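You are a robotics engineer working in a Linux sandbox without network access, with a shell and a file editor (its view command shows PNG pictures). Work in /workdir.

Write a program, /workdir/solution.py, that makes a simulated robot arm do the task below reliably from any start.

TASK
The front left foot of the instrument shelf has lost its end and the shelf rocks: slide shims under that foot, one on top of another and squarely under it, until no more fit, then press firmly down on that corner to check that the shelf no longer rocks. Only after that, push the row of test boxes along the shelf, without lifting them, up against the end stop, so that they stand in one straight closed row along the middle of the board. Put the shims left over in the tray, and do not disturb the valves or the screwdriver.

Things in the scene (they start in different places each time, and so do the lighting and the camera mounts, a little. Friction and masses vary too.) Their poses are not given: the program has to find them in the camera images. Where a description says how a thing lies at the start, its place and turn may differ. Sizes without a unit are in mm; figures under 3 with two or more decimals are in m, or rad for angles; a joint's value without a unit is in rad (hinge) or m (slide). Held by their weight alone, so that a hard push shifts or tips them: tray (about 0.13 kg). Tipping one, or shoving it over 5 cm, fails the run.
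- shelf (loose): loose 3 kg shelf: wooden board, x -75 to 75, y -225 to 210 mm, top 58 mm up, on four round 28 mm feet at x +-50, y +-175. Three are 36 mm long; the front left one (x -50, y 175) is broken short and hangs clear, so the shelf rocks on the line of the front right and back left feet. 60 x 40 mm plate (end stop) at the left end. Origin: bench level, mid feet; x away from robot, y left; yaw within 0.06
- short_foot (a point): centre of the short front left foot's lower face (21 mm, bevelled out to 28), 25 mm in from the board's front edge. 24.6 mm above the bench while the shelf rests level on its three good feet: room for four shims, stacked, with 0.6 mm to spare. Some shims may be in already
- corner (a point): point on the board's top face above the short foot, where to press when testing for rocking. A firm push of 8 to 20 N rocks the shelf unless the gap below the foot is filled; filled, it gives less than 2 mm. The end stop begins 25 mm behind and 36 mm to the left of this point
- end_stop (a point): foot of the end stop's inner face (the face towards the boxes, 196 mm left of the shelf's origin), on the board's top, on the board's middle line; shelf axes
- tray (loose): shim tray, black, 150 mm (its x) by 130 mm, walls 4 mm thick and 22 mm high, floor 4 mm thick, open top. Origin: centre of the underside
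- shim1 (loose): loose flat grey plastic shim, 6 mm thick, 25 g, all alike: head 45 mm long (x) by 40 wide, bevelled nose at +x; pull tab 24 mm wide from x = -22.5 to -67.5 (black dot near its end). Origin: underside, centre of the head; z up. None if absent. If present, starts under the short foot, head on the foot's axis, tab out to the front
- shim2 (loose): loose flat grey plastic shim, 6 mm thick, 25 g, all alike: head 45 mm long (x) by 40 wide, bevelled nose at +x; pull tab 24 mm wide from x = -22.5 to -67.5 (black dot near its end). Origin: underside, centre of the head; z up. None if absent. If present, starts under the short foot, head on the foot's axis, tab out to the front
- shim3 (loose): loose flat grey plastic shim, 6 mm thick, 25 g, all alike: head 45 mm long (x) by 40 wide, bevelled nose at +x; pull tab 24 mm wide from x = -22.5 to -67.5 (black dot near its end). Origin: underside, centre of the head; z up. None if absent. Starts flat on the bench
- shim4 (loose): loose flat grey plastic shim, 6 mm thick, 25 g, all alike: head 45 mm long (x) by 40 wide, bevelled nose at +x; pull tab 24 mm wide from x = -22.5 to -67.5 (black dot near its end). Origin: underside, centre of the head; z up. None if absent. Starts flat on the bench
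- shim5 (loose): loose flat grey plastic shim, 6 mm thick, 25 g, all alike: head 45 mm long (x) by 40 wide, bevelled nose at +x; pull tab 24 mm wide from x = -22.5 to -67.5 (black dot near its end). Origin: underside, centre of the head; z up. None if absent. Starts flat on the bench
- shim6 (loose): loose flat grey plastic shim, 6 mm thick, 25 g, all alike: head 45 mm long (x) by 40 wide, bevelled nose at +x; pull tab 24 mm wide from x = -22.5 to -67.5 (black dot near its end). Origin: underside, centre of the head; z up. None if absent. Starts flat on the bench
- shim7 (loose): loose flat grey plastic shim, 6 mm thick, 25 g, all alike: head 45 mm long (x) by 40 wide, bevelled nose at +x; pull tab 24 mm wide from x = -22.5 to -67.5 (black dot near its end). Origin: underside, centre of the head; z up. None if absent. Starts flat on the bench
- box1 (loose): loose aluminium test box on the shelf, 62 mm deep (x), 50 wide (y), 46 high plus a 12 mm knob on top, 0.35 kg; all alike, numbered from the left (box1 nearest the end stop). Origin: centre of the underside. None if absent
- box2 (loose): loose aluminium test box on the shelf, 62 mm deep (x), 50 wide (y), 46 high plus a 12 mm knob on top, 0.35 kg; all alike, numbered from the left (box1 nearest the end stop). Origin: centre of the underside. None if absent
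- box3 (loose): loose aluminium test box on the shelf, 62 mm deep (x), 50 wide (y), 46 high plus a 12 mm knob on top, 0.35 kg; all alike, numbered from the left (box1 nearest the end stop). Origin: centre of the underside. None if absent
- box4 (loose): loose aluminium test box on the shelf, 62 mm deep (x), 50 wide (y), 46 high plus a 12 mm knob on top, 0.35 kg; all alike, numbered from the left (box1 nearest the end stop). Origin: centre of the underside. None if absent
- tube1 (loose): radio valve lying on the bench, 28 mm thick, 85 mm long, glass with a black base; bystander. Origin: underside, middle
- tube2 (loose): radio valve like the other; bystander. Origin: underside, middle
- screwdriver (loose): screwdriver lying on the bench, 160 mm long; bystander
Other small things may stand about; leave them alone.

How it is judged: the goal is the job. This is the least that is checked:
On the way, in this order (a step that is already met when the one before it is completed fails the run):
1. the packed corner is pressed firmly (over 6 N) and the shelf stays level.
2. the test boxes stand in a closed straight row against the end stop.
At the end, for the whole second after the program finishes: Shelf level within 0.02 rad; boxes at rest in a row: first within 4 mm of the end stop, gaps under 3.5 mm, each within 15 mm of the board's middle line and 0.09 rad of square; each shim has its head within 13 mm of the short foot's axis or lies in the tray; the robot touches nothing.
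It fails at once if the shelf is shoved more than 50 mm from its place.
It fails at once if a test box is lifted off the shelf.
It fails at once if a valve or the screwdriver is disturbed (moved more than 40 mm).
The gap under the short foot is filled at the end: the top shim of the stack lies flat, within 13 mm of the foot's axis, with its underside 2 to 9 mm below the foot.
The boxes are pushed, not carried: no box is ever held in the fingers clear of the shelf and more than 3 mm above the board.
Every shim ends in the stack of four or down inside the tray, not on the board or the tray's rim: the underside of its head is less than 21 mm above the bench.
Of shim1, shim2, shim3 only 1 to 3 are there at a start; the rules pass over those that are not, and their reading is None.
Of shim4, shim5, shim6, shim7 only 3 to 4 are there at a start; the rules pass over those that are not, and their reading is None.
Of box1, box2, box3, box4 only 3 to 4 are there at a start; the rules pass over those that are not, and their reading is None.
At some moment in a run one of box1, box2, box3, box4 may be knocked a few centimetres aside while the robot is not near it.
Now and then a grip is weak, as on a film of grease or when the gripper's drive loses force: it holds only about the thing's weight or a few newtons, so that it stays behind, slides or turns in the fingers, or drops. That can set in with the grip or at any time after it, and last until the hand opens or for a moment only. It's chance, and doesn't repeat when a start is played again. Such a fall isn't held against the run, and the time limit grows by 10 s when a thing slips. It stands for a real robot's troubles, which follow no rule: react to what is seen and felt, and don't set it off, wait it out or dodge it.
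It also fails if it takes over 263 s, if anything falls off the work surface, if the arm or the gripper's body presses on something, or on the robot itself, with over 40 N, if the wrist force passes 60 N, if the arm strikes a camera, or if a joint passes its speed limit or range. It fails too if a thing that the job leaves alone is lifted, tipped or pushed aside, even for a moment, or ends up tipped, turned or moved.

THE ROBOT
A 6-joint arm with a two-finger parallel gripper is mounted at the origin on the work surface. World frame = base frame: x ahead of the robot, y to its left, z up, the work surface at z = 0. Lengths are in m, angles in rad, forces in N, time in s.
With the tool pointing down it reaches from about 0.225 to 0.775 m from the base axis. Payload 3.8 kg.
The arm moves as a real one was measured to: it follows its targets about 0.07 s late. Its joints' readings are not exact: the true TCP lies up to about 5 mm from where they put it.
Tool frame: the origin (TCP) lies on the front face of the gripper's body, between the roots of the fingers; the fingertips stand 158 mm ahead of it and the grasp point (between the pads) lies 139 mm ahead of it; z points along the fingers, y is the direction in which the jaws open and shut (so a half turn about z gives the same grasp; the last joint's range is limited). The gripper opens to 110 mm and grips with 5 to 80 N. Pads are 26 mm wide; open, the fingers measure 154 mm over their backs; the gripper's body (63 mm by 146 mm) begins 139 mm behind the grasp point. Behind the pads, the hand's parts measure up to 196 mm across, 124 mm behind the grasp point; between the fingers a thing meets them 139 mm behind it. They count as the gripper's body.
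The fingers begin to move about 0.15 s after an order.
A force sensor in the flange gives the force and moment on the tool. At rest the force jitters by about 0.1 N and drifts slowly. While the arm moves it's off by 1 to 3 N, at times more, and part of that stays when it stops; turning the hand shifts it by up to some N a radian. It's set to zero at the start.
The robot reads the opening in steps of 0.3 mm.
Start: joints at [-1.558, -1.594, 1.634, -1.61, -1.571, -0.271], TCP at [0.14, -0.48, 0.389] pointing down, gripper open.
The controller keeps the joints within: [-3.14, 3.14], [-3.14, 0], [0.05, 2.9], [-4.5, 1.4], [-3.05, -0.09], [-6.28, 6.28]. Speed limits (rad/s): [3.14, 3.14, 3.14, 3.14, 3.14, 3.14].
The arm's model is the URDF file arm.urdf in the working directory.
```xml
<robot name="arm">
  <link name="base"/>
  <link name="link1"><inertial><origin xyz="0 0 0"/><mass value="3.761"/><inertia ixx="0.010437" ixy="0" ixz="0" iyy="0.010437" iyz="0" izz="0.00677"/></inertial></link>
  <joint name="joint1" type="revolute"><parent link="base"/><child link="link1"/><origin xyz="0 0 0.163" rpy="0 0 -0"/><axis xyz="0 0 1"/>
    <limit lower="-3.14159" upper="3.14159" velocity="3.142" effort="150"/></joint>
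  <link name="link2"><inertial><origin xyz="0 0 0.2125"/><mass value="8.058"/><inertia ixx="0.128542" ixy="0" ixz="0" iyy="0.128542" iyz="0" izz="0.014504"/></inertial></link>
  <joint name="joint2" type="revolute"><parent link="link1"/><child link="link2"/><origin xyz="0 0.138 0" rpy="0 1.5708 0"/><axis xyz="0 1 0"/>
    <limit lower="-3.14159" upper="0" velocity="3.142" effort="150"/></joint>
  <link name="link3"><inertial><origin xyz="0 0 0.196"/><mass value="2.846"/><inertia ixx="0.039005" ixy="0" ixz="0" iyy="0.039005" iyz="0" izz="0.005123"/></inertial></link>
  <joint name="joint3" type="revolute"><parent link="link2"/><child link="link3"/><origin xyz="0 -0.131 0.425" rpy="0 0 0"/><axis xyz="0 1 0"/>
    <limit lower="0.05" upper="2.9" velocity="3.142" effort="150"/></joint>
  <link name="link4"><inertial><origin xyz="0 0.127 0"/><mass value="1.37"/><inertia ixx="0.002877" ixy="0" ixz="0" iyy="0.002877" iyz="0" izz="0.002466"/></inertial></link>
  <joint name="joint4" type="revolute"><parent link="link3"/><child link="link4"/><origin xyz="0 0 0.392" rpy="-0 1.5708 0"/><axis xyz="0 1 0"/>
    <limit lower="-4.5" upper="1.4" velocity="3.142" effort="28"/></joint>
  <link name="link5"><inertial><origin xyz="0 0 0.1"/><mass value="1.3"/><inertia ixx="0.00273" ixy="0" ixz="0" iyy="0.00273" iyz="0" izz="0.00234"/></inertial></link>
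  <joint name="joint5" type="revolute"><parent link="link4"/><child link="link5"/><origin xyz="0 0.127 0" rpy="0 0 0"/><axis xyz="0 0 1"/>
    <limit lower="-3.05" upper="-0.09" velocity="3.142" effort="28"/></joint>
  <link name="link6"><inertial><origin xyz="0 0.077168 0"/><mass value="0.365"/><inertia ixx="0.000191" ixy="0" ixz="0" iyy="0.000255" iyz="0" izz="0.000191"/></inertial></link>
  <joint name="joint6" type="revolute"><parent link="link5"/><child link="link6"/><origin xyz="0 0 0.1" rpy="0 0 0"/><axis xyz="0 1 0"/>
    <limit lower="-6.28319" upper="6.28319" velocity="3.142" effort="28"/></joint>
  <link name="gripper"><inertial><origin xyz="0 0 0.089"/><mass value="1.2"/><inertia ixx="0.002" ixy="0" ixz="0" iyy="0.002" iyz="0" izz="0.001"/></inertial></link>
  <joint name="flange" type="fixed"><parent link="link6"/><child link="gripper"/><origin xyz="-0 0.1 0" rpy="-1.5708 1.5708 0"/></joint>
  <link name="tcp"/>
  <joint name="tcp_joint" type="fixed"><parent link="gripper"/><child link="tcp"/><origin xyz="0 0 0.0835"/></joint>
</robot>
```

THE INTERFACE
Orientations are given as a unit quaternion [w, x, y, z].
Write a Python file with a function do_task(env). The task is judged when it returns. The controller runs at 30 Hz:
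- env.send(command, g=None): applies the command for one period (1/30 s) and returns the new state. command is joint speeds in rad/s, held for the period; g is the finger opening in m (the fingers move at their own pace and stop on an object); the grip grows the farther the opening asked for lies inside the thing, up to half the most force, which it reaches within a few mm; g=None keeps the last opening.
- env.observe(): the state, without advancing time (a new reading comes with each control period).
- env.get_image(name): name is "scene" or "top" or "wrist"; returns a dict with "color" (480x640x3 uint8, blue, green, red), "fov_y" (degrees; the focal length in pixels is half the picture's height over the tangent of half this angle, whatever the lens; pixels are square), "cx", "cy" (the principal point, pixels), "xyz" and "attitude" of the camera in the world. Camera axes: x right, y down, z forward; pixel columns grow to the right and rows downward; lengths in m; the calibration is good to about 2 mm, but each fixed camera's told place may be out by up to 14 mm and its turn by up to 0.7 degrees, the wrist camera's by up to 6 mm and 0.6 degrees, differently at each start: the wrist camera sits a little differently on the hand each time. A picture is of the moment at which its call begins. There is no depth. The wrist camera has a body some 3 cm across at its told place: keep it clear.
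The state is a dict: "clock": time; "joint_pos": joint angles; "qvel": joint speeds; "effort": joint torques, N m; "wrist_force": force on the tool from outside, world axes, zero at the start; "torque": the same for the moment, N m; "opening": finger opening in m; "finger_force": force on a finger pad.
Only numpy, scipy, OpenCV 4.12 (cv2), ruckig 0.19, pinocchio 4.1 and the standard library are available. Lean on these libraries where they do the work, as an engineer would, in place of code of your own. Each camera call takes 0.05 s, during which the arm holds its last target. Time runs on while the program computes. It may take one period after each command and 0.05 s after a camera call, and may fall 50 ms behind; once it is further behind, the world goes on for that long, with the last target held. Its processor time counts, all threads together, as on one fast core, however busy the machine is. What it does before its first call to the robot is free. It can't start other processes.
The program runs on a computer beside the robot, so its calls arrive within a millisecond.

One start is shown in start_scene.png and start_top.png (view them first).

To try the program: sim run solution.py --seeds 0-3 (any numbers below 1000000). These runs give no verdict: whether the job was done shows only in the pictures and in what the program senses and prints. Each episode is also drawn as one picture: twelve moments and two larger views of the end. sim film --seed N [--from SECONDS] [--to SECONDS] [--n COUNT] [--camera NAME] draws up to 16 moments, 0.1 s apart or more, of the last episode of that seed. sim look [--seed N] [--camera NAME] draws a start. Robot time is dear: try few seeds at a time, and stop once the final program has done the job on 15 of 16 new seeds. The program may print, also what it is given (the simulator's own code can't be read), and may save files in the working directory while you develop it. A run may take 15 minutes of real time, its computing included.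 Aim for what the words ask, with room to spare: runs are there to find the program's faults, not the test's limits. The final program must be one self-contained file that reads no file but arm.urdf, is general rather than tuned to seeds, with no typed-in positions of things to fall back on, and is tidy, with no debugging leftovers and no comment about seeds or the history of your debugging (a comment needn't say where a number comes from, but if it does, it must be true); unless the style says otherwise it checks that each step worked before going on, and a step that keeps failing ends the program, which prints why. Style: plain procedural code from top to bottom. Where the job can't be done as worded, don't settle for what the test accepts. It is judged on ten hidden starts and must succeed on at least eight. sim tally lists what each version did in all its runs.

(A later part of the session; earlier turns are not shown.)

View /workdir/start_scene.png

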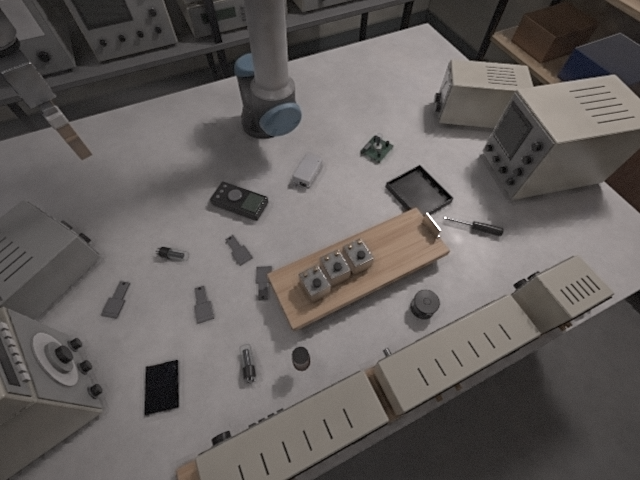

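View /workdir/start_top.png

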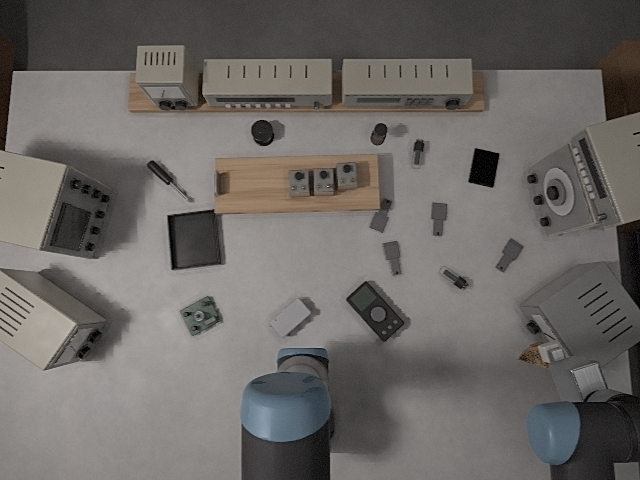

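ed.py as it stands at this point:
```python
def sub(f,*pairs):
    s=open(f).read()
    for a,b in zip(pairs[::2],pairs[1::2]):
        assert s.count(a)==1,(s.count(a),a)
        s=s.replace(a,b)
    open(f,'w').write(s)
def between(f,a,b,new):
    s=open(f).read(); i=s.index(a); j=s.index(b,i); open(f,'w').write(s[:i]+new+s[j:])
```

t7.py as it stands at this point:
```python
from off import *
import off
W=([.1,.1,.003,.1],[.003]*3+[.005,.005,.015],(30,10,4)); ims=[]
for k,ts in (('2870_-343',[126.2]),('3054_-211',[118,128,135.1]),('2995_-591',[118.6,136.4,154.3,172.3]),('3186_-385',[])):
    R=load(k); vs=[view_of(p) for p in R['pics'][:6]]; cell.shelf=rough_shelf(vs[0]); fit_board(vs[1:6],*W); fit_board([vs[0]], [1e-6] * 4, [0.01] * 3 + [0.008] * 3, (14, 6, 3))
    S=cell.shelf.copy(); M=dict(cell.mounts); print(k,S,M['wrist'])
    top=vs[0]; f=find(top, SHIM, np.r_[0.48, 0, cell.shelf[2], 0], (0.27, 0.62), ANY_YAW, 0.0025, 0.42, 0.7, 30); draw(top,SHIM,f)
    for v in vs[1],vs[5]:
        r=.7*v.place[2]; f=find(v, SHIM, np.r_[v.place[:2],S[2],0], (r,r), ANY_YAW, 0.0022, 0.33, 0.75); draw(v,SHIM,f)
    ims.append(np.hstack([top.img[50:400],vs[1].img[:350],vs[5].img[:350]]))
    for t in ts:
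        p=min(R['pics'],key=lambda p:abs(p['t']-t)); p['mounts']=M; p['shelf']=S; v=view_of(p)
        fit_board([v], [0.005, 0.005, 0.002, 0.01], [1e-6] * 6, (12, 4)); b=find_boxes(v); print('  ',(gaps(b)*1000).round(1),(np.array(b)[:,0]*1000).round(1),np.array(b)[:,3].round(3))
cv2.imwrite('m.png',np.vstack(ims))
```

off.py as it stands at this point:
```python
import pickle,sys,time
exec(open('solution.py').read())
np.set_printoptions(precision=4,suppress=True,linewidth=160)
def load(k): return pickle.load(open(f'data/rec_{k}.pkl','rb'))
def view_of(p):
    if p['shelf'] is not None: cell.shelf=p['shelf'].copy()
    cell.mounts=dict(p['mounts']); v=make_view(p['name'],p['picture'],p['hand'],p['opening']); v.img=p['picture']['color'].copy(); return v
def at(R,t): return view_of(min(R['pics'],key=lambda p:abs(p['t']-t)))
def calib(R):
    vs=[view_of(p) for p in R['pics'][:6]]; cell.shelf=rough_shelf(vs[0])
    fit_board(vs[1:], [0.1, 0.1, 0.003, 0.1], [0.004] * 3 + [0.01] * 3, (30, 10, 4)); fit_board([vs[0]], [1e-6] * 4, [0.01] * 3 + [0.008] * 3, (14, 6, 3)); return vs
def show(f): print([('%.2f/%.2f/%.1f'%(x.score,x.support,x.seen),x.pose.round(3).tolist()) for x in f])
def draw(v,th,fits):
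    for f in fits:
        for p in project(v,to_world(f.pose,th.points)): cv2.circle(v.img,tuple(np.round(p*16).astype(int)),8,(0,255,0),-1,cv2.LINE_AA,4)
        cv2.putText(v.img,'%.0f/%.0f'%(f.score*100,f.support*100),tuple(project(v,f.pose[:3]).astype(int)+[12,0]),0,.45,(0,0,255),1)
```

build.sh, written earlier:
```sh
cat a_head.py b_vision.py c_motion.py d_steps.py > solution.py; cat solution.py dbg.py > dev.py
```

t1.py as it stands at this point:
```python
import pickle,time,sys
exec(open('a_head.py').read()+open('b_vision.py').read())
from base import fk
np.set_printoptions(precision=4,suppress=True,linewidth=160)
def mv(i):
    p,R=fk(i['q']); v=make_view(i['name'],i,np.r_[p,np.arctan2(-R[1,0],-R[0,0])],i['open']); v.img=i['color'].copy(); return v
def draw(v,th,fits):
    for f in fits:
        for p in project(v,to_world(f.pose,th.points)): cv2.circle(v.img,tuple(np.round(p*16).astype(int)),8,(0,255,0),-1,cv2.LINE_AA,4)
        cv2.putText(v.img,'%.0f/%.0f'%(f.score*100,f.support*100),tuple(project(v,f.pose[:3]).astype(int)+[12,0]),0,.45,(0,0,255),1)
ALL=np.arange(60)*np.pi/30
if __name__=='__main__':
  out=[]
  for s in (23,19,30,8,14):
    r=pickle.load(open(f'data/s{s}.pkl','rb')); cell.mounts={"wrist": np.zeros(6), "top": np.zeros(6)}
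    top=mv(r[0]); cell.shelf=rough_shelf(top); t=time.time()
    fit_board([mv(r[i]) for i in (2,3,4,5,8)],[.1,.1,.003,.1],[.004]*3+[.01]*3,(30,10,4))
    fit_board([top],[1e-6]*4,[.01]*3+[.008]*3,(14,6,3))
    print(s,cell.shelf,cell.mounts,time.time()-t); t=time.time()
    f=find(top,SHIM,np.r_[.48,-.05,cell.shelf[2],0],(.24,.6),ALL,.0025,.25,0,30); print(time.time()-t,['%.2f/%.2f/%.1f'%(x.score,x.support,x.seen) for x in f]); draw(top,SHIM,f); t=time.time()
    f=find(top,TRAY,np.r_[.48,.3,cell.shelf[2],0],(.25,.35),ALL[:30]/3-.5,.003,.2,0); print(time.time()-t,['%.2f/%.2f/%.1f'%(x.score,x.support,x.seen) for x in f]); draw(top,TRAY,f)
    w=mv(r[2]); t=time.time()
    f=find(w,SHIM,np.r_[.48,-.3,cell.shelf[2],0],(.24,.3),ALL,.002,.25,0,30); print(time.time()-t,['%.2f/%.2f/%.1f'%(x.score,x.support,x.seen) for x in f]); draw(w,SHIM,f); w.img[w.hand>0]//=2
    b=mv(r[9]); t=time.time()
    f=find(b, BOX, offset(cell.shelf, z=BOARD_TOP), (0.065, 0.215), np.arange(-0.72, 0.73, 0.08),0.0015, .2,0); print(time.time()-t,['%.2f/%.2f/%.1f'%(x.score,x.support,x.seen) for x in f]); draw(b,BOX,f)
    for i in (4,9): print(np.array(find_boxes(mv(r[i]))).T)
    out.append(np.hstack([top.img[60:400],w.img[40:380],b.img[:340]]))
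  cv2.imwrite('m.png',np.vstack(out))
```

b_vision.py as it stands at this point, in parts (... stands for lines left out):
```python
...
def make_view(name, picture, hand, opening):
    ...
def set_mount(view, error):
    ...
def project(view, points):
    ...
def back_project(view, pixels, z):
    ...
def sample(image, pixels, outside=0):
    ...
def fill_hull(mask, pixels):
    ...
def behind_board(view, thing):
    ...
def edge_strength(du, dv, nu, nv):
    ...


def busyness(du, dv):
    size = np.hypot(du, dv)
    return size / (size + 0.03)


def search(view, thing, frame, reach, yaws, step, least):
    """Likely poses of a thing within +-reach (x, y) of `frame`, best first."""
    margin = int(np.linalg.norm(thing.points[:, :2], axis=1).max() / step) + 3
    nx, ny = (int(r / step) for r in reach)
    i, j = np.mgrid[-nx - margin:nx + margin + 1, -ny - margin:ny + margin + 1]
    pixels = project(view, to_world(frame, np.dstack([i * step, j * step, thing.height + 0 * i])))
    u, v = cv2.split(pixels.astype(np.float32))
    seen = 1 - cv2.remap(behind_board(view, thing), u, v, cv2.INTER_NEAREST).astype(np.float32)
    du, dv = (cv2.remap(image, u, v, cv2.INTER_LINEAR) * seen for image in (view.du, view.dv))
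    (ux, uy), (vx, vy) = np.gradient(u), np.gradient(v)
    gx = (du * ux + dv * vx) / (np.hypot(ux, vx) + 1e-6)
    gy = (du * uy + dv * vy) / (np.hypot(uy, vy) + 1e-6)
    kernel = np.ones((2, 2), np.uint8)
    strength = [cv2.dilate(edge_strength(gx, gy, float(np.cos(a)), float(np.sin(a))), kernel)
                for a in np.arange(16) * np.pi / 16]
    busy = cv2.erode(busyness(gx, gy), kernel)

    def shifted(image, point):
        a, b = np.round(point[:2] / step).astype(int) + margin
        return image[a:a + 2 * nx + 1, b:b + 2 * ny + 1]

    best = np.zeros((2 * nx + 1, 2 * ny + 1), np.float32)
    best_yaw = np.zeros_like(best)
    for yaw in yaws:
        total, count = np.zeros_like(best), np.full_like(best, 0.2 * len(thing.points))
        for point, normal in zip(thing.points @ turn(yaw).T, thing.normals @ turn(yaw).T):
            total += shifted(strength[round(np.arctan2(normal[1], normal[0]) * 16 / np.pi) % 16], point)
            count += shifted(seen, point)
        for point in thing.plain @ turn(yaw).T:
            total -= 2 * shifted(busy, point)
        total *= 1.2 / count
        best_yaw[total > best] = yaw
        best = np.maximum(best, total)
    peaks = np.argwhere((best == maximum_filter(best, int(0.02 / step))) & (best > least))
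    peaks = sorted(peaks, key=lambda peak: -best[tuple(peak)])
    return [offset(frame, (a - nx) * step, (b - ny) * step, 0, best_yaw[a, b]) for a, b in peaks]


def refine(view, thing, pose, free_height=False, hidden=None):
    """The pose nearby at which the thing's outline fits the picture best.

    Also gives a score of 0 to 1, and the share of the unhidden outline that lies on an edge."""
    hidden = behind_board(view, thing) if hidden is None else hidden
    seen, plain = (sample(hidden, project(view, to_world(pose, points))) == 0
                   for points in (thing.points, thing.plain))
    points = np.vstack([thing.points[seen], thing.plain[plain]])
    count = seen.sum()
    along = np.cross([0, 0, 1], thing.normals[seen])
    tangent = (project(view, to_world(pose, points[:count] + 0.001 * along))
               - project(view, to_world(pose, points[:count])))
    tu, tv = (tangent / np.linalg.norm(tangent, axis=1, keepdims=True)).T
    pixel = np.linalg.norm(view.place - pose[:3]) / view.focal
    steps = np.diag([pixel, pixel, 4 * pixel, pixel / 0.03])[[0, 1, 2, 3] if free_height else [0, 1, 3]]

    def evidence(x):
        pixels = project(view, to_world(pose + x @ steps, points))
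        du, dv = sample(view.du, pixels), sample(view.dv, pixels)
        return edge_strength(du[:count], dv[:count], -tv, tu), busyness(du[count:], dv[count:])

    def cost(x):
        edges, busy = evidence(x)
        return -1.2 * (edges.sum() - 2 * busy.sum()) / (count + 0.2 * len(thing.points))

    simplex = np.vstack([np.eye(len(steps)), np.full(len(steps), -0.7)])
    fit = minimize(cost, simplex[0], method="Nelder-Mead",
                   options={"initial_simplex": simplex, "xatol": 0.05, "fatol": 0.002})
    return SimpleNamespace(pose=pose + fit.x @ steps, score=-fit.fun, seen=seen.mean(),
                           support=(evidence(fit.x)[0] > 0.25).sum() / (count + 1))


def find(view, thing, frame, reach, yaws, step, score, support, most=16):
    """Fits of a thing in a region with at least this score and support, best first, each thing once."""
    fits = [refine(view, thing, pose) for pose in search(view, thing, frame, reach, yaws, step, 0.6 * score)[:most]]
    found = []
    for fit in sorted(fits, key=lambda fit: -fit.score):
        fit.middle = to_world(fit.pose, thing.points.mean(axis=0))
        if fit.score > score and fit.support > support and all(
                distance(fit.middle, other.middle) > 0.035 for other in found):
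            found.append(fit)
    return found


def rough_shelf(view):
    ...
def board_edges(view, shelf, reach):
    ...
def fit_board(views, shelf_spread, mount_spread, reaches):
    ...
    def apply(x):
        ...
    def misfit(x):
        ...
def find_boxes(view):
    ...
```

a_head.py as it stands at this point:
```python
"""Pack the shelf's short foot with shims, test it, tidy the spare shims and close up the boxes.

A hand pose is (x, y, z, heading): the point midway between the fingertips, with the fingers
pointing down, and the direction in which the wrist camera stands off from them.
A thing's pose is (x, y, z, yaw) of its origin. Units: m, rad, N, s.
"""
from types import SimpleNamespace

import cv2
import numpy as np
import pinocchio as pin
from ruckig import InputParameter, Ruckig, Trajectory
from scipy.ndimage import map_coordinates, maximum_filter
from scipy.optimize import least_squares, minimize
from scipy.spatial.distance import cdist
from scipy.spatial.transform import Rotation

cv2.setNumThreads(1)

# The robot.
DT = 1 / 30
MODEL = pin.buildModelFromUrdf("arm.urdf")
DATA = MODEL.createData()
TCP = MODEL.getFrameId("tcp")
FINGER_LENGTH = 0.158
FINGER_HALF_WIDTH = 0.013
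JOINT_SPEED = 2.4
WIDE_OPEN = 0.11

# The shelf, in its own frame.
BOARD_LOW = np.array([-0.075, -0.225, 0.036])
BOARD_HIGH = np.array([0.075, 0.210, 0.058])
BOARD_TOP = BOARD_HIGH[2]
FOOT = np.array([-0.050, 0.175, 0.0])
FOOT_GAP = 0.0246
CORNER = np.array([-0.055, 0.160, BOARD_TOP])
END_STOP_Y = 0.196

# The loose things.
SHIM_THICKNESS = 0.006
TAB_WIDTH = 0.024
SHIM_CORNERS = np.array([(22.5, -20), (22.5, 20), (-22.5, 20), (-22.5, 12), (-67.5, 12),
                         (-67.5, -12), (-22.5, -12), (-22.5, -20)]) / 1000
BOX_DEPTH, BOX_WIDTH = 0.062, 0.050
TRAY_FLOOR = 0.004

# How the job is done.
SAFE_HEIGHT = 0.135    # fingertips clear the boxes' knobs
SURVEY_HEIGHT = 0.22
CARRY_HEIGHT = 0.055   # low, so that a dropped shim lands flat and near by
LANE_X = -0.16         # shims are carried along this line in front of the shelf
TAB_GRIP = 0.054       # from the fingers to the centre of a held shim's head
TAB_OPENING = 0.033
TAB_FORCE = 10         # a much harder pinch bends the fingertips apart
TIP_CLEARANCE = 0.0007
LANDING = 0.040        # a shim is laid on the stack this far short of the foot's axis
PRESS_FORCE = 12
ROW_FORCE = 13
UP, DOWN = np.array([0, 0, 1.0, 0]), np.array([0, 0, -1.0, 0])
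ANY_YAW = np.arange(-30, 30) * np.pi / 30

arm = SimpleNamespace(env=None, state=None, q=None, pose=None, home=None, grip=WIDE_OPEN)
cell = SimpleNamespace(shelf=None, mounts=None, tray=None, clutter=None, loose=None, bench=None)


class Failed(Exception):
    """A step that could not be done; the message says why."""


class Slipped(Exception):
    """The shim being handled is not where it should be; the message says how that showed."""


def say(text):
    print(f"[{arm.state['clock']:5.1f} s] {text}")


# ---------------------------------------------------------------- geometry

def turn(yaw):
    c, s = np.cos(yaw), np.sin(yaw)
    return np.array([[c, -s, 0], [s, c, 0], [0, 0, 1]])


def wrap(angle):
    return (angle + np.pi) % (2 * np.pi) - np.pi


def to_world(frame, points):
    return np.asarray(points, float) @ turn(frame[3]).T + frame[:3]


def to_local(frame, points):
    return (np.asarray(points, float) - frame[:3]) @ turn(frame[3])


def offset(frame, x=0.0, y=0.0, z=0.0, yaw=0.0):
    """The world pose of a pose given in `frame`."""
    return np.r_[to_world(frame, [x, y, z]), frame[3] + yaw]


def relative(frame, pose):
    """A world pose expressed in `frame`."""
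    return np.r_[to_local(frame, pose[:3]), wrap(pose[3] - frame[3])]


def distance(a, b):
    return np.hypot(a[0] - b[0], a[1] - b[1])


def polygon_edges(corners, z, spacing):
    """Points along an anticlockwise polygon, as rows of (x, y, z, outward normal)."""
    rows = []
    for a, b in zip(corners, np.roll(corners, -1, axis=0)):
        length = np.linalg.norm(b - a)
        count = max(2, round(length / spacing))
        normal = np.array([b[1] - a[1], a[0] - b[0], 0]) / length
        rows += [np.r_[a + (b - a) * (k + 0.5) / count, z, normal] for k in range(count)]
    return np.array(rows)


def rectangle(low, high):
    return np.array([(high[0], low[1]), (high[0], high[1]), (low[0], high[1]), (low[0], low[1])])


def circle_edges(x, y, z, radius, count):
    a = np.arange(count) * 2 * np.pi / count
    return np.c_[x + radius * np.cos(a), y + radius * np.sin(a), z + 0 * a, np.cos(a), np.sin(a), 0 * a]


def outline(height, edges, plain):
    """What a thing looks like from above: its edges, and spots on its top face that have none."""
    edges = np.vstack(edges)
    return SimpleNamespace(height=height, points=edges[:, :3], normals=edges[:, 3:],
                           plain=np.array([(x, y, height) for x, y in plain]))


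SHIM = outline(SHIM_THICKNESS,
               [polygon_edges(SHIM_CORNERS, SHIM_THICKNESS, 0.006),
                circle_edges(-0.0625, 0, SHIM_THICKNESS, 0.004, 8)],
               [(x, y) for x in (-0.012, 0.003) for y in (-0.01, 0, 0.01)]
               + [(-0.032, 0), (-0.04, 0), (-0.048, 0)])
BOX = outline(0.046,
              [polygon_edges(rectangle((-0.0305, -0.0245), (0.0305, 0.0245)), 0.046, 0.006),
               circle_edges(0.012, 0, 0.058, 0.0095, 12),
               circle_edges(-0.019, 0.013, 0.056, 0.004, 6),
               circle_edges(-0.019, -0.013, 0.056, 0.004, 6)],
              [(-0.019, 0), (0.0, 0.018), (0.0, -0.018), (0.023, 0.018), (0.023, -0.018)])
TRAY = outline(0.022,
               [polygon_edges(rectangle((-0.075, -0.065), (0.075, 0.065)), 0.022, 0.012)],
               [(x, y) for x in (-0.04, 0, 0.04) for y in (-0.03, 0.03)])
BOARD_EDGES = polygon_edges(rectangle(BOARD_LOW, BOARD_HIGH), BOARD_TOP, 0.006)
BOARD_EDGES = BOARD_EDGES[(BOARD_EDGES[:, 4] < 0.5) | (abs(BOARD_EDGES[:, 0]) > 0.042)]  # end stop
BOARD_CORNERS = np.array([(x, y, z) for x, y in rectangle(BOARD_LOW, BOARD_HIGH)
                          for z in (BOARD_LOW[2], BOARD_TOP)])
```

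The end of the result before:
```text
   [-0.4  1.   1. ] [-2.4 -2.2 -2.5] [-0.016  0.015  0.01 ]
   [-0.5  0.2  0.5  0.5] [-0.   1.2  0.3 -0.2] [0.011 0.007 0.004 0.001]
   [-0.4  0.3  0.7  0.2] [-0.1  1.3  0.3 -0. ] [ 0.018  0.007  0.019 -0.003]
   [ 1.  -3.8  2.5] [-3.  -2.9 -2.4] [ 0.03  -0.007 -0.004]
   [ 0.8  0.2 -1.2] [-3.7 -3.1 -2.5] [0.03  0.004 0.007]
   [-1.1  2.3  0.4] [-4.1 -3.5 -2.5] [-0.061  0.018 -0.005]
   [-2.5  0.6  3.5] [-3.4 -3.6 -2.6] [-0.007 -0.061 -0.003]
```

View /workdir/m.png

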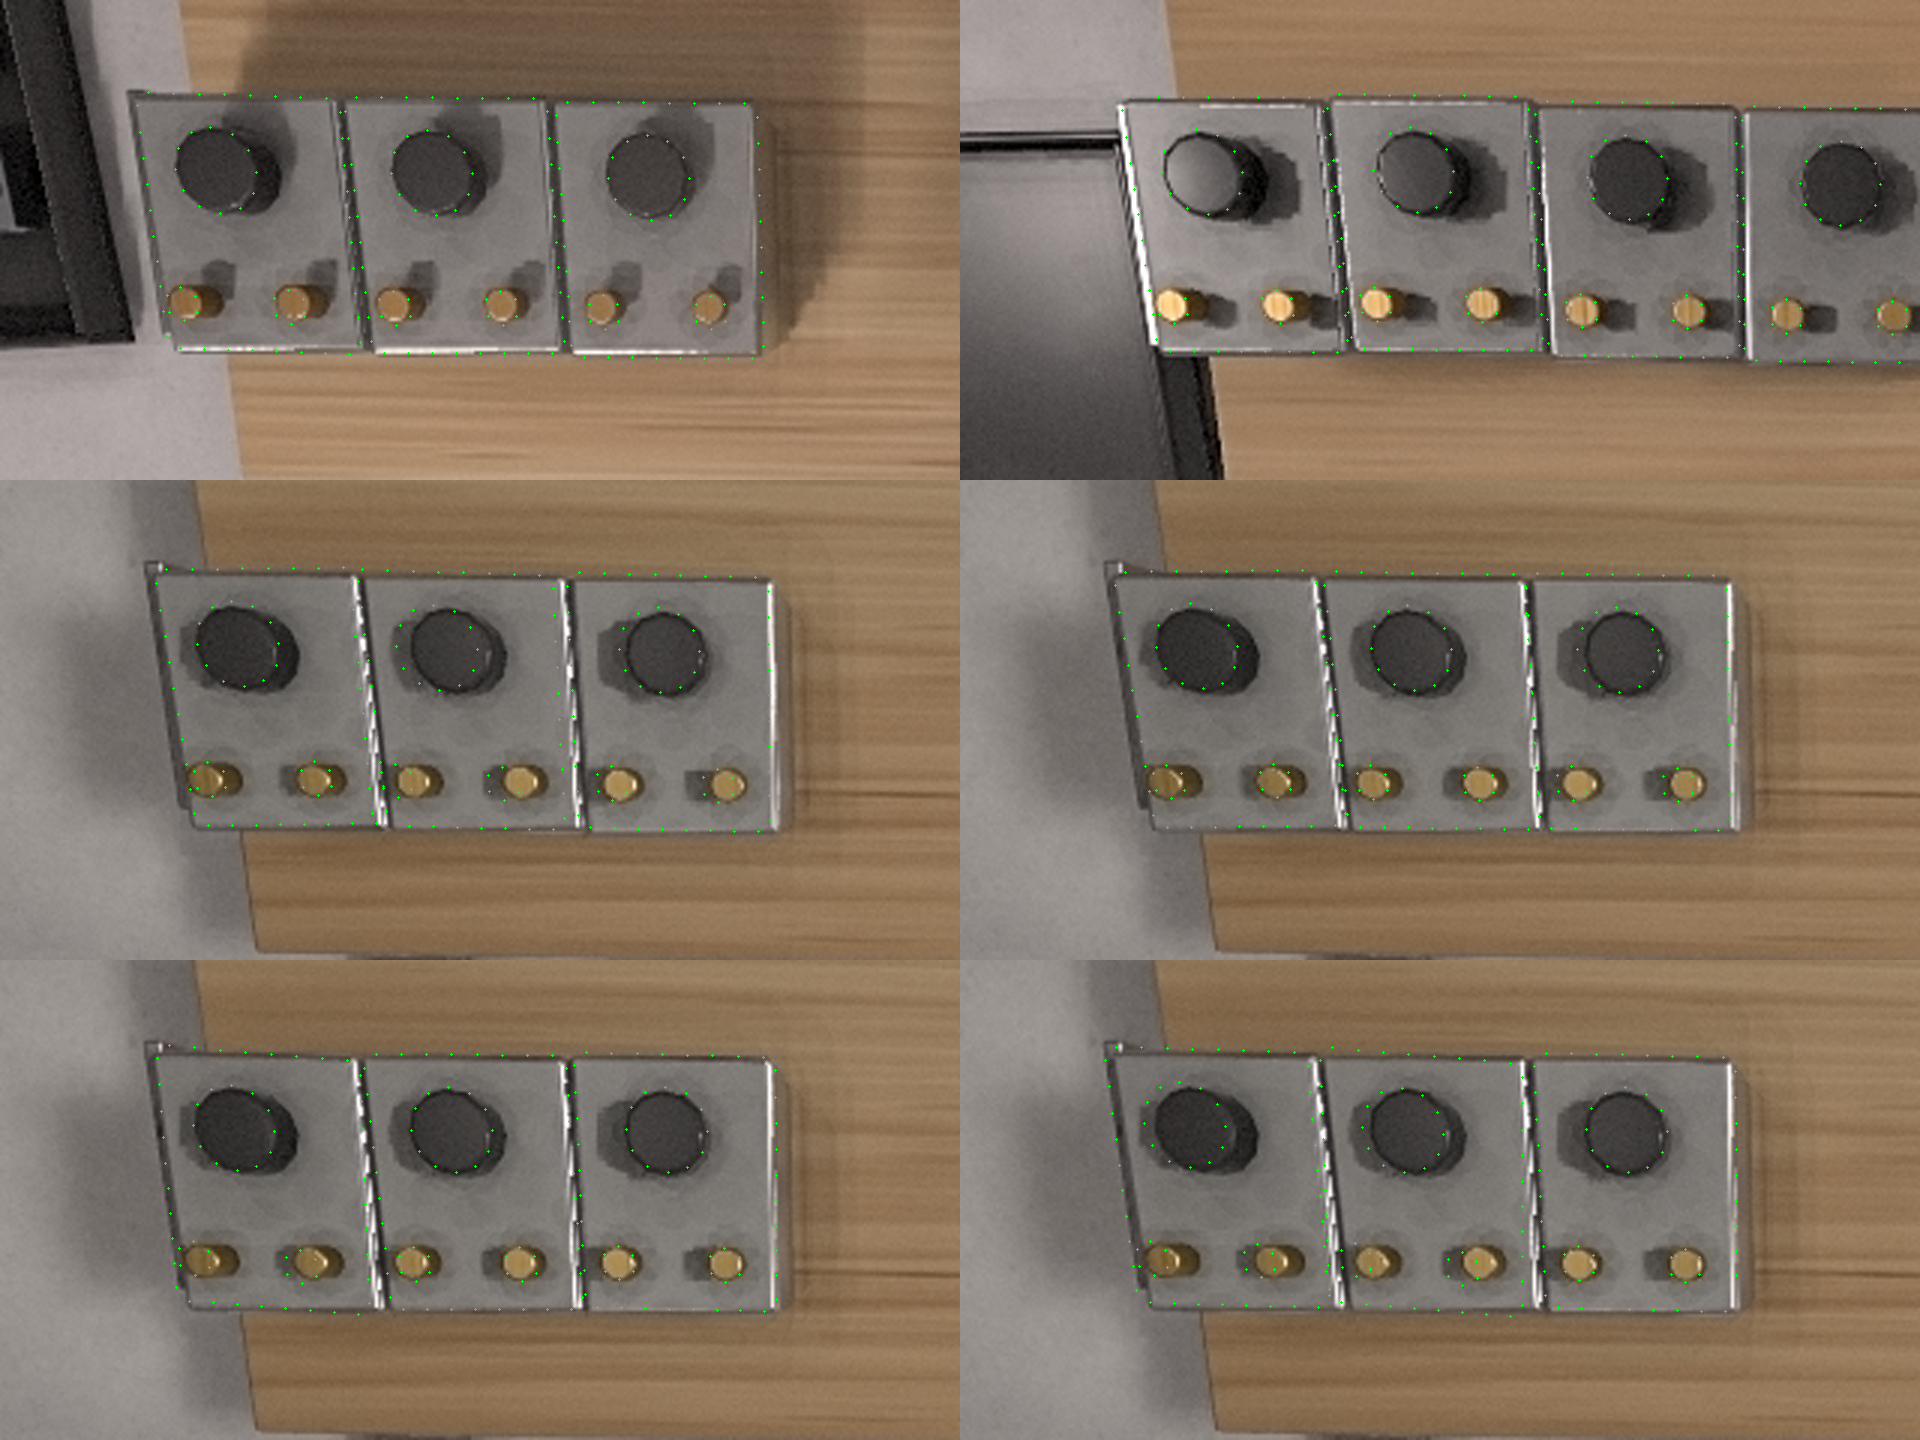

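```bash
cd /workdir; python3 - <<'EOF'
from ed import *
between('b_vision.py','def refine','def find(','''def refine(view, thing, pose, free_height=False, hidden=None):
    """The pose nearby at which the thing's outline fits the picture best, from ever finer grids of poses.

    Also gives the fit's score, and its support: the share of the unhidden outline that lies on an edge."""
    hidden = behind_board(view, thing) if hidden is None else hidden
    seen, plain = (sample(hidden, project(view, to_world(pose, points))) == 0
                   for points in (thing.points, thing.plain))
    points = np.vstack([thing.points[seen], thing.plain[plain]])
    count, lengthwise = seen.sum(), thing.lengthwise[seen]
    along = np.cross([0, 0, 1], thing.normals[seen])
    tangent = (project(view, to_world(pose, points[:count] + 0.001 * along))
               - project(view, to_world(pose, points[:count])))
    tu, tv = (tangent / np.linalg.norm(tangent, axis=1, keepdims=True)).T
    pixel = np.linalg.norm(view.place - pose[:3]) / view.focal

    for step, n in ((pixel, 4), (pixel / 3, 2)):
        ticks = np.arange(-n, n + 1) * step
        heights = ticks[::2] * 3 if free_height else [0]
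        shifts = np.stack(np.meshgrid(ticks, ticks, heights), axis=-1).reshape(-1, 1, 3)
        yaws = pose[3] + ticks / 0.04
        pixels = project(view, np.array([points @ turn(yaw).T for yaw in yaws])[:, None] + pose[:3] + shifts)
        du, dv = sample(view.du, pixels), sample(view.dv, pixels)
        edges = edge_strength(du[..., :count], dv[..., :count], -tv, tu)
        scores = fit_score(thing, edges[..., lengthwise].sum(axis=-1), edges[..., ~lengthwise].sum(axis=-1),
                           busyness(du[..., count:], dv[..., count:]).sum(axis=-1), count)
        i, j = np.unravel_index(scores.argmax(), scores.shape)
        pose = np.r_[pose[:3] + shifts[j, 0], yaws[i]]
    return SimpleNamespace(pose=pose, middle=to_world(pose, thing.points.mean(axis=0)), score=scores[i, j],
                           support=(edges[i, j] > 0.25).sum() / (count + 1))


''')
between('b_vision.py','    best = np.zeros((2','    peaks = np.argwhere','''    best = np.zeros((2 * nx + 1, 2 * ny + 1), np.float32)
    best_yaw = np.zeros_like(best)
    for yaw in yaws:
        crosswise, lengthwise, marks, count = np.zeros((4, *best.shape), np.float32)
        normals = thing.normals @ turn(yaw).T
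        bins = np.round(np.arctan2(normals[:, 1], normals[:, 0]) * 16 / np.pi).astype(int) % 16
        for point, direction, is_lengthwise in zip(thing.points @ turn(yaw).T, bins, thing.lengthwise):
            total = lengthwise if is_lengthwise else crosswise
            total += shifted(strength[direction], point)
            count += shifted(seen, point)
        for point in thing.plain @ turn(yaw).T:
            marks += shifted(busy, point)
        score = fit_score(thing, lengthwise, crosswise, marks, count)
        best_yaw[score > best] = yaw
        best = np.maximum(best, score)
''')
sub('b_vision.py','def search(','''def fit_score(thing, lengthwise, crosswise, marks, count):
    """0 to 1, from the summed edge strengths at `count` outline points and the busyness of the plain spots.

    Edges in one direction only, such as a shadow's, score nothing."""
    both_ways = np.minimum(np.minimum(lengthwise, crosswise) / 2, 1)
    return both_ways * 1.2 * (lengthwise + crosswise - 2 * marks) / (count + 0.2 * len(thing.points))


def search(''','''        fit.middle = to_world(fit.pose, thing.points.mean(axis=0))
''','')
sub('a_head.py','normals=edges[:, 3:],','normals=edges[:, 3:],\n                           lengthwise=abs(edges[:, 4]) > 0.7,','least_squares, minimize','least_squares')
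EOF
sh build.sh; python3 t7.py
```

View /workdir/m.png

```text
2870_-343 [ 0.5293  0.018  -0.0023  0.0591] [ 0.0022 -0.0003 -0.0025  0.0027  0.0046 -0.0061]
   [-0.   0.8  1. ] [-1.8 -2.2 -2.3] [0.017 0.016 0.008]
3054_-211 [ 0.5592  0.0325 -0.003  -0.0419] [-0.0025 -0.002  -0.0036  0.0008  0.0003 -0.0164]
   [-0.7  0.3  0.6  0.4] [-0.   1.2  0.4 -0.3] [ 0.008  0.008 -0.    -0.   ]
   [-0.7  0.6  0.3  0.4] [-0.   1.3  0.4  0. ] [ 0.008  0.008  0.008 -0.   ]
   [-0.7  0.6  0.3  0.4] [-0.   1.3  0.4 -0.3] [ 0.008 -0.     0.008  0.008]
2995_-591 [ 0.5949  0.0055 -0.0037  0.0128] [-0.0013 -0.0002 -0.0038 -0.0026  0.0061 -0.0052]
   [ 1.  -0.4  1.5] [-3.3 -2.7 -2.7] [0.008 0.024 0.008]
   [0.7 0.2 1.2] [-3.7 -3.4 -3.3] [0.025 0.008 0.039]
   [0.5 0.7 1.2] [-3.7 -2.7 -2.5] [0.004 0.008 0.023]
   [0.7 0.2 0.9] [-3.5 -3.  -3.3] [ 0.008 -0.     0.031]
3186_-385 [ 0.6008  0.0439 -0.0034 -0.0509] [ 0.0008  0.0047 -0.0023 -0.0055  0.0017 -0.0103]
```

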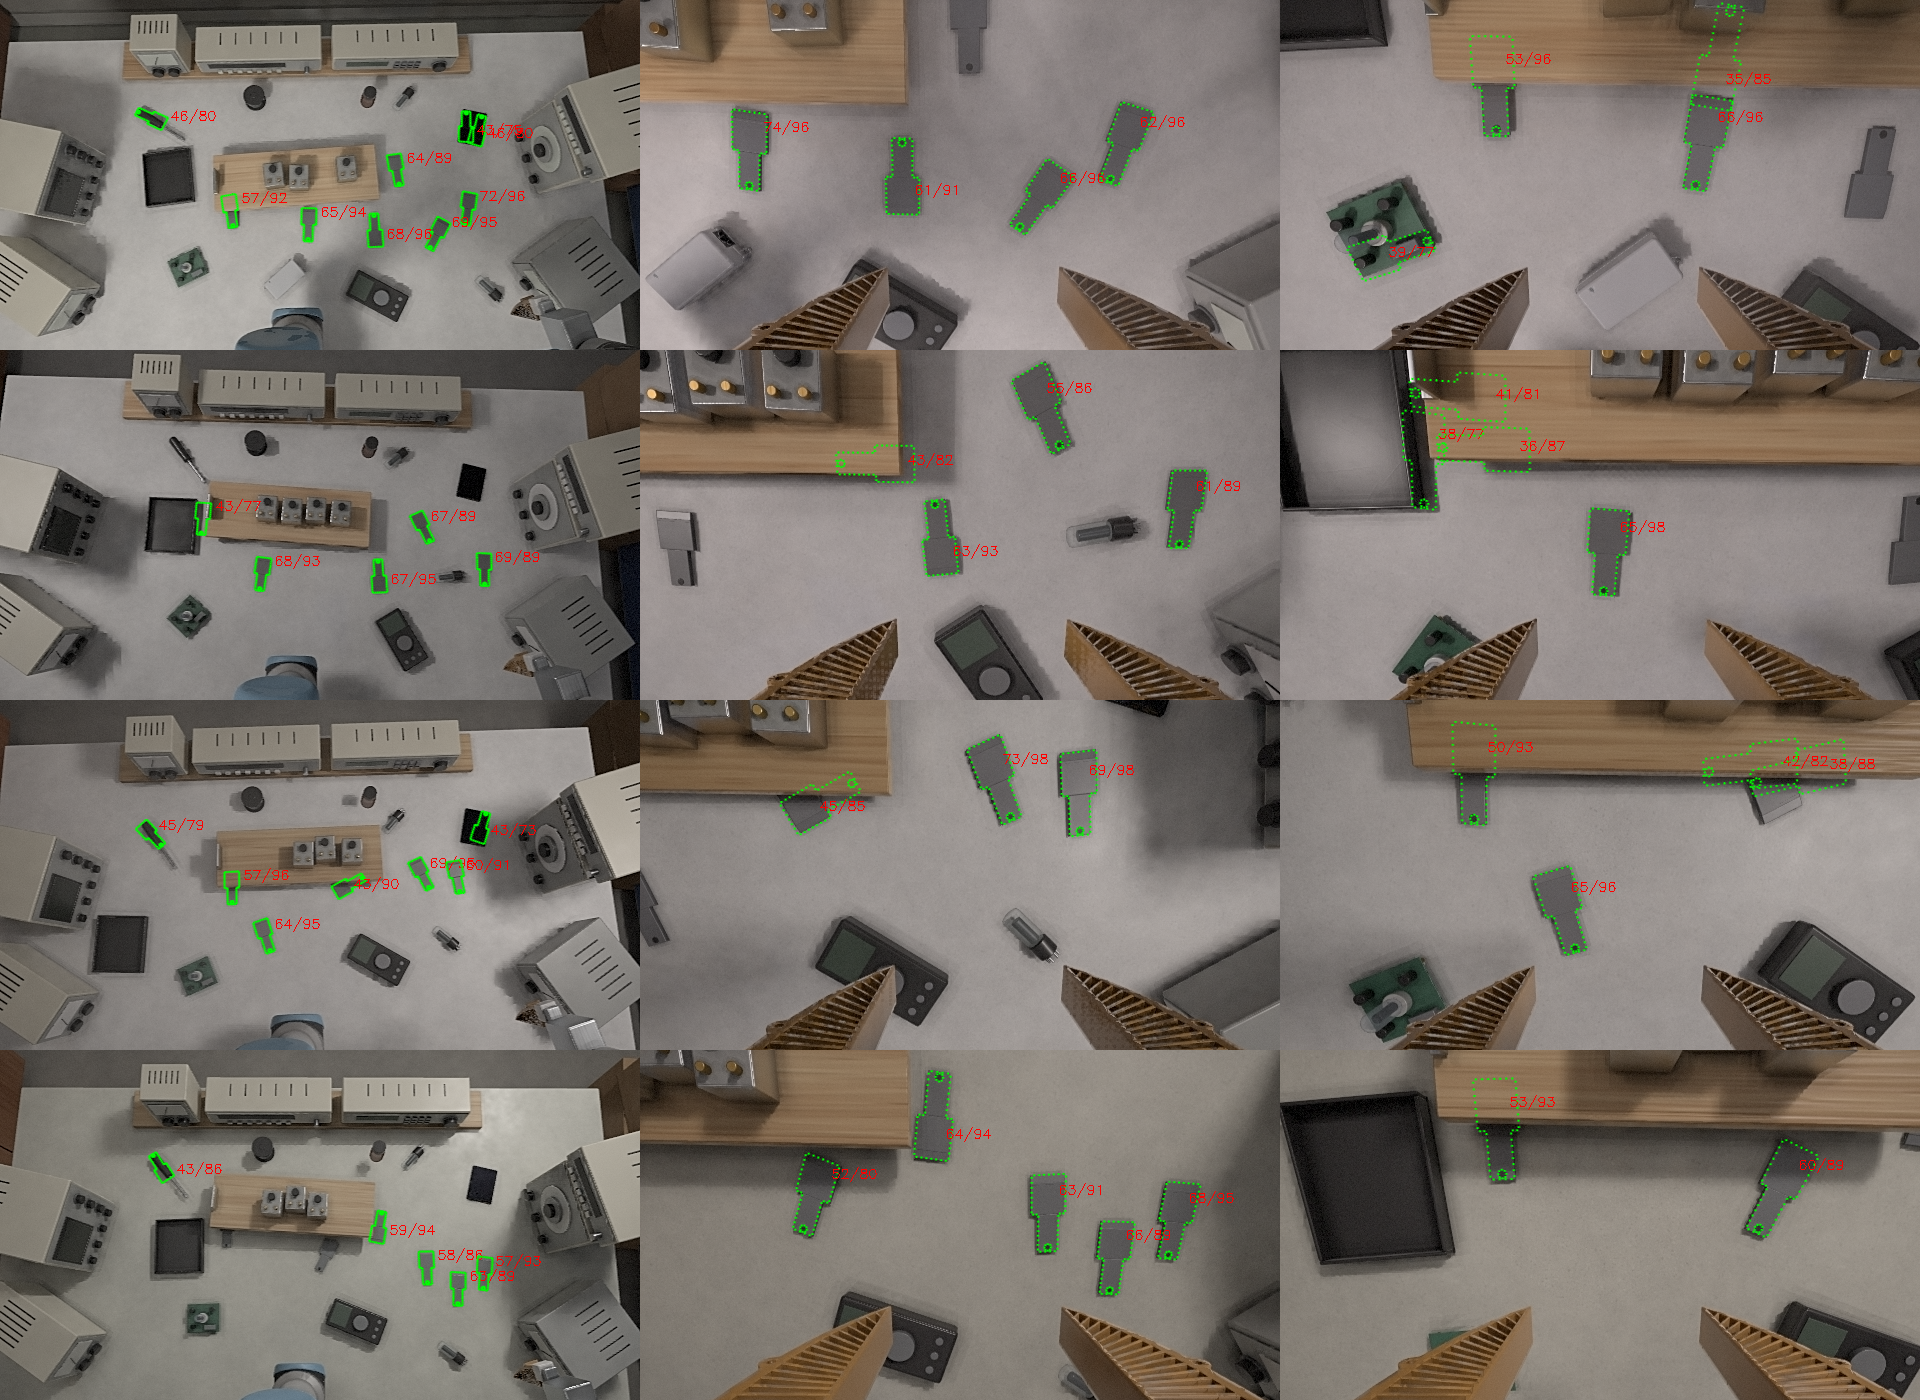

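```bash
cd /workdir; cat > t9.py <<'EOF'
from off import *
def bl(img):
    c=cv2.GaussianBlur(img.astype(np.float32),(0,0),1.2); b,g,r=cv2.split(c); t=b+g+r+30; x=(b-r)/t; x-=np.median(x[:300:4,::4][x[:300:4,::4]>-.07])
    return cv2.convertScaleAbs(np.clip(x*3000+60,0,255))
ims=[bl(cv2.imread(f'pics/look_{i+1}.png'))[80:380] for i in (19,15,24,30,14,11)]
for k in ('2870_-343','3054_-211','2995_-591','3186_-385'):
    R=load(k); ims+=[bl(R['pics'][i]['picture']['color'])[:300] for i in (1,5,6)]
cv2.imwrite('m.png',np.vstack([np.hstack(ims[i:i+3]) for i in range(0,18,3)]))
EOF
python3 t9.py
```

View /workdir/m.png

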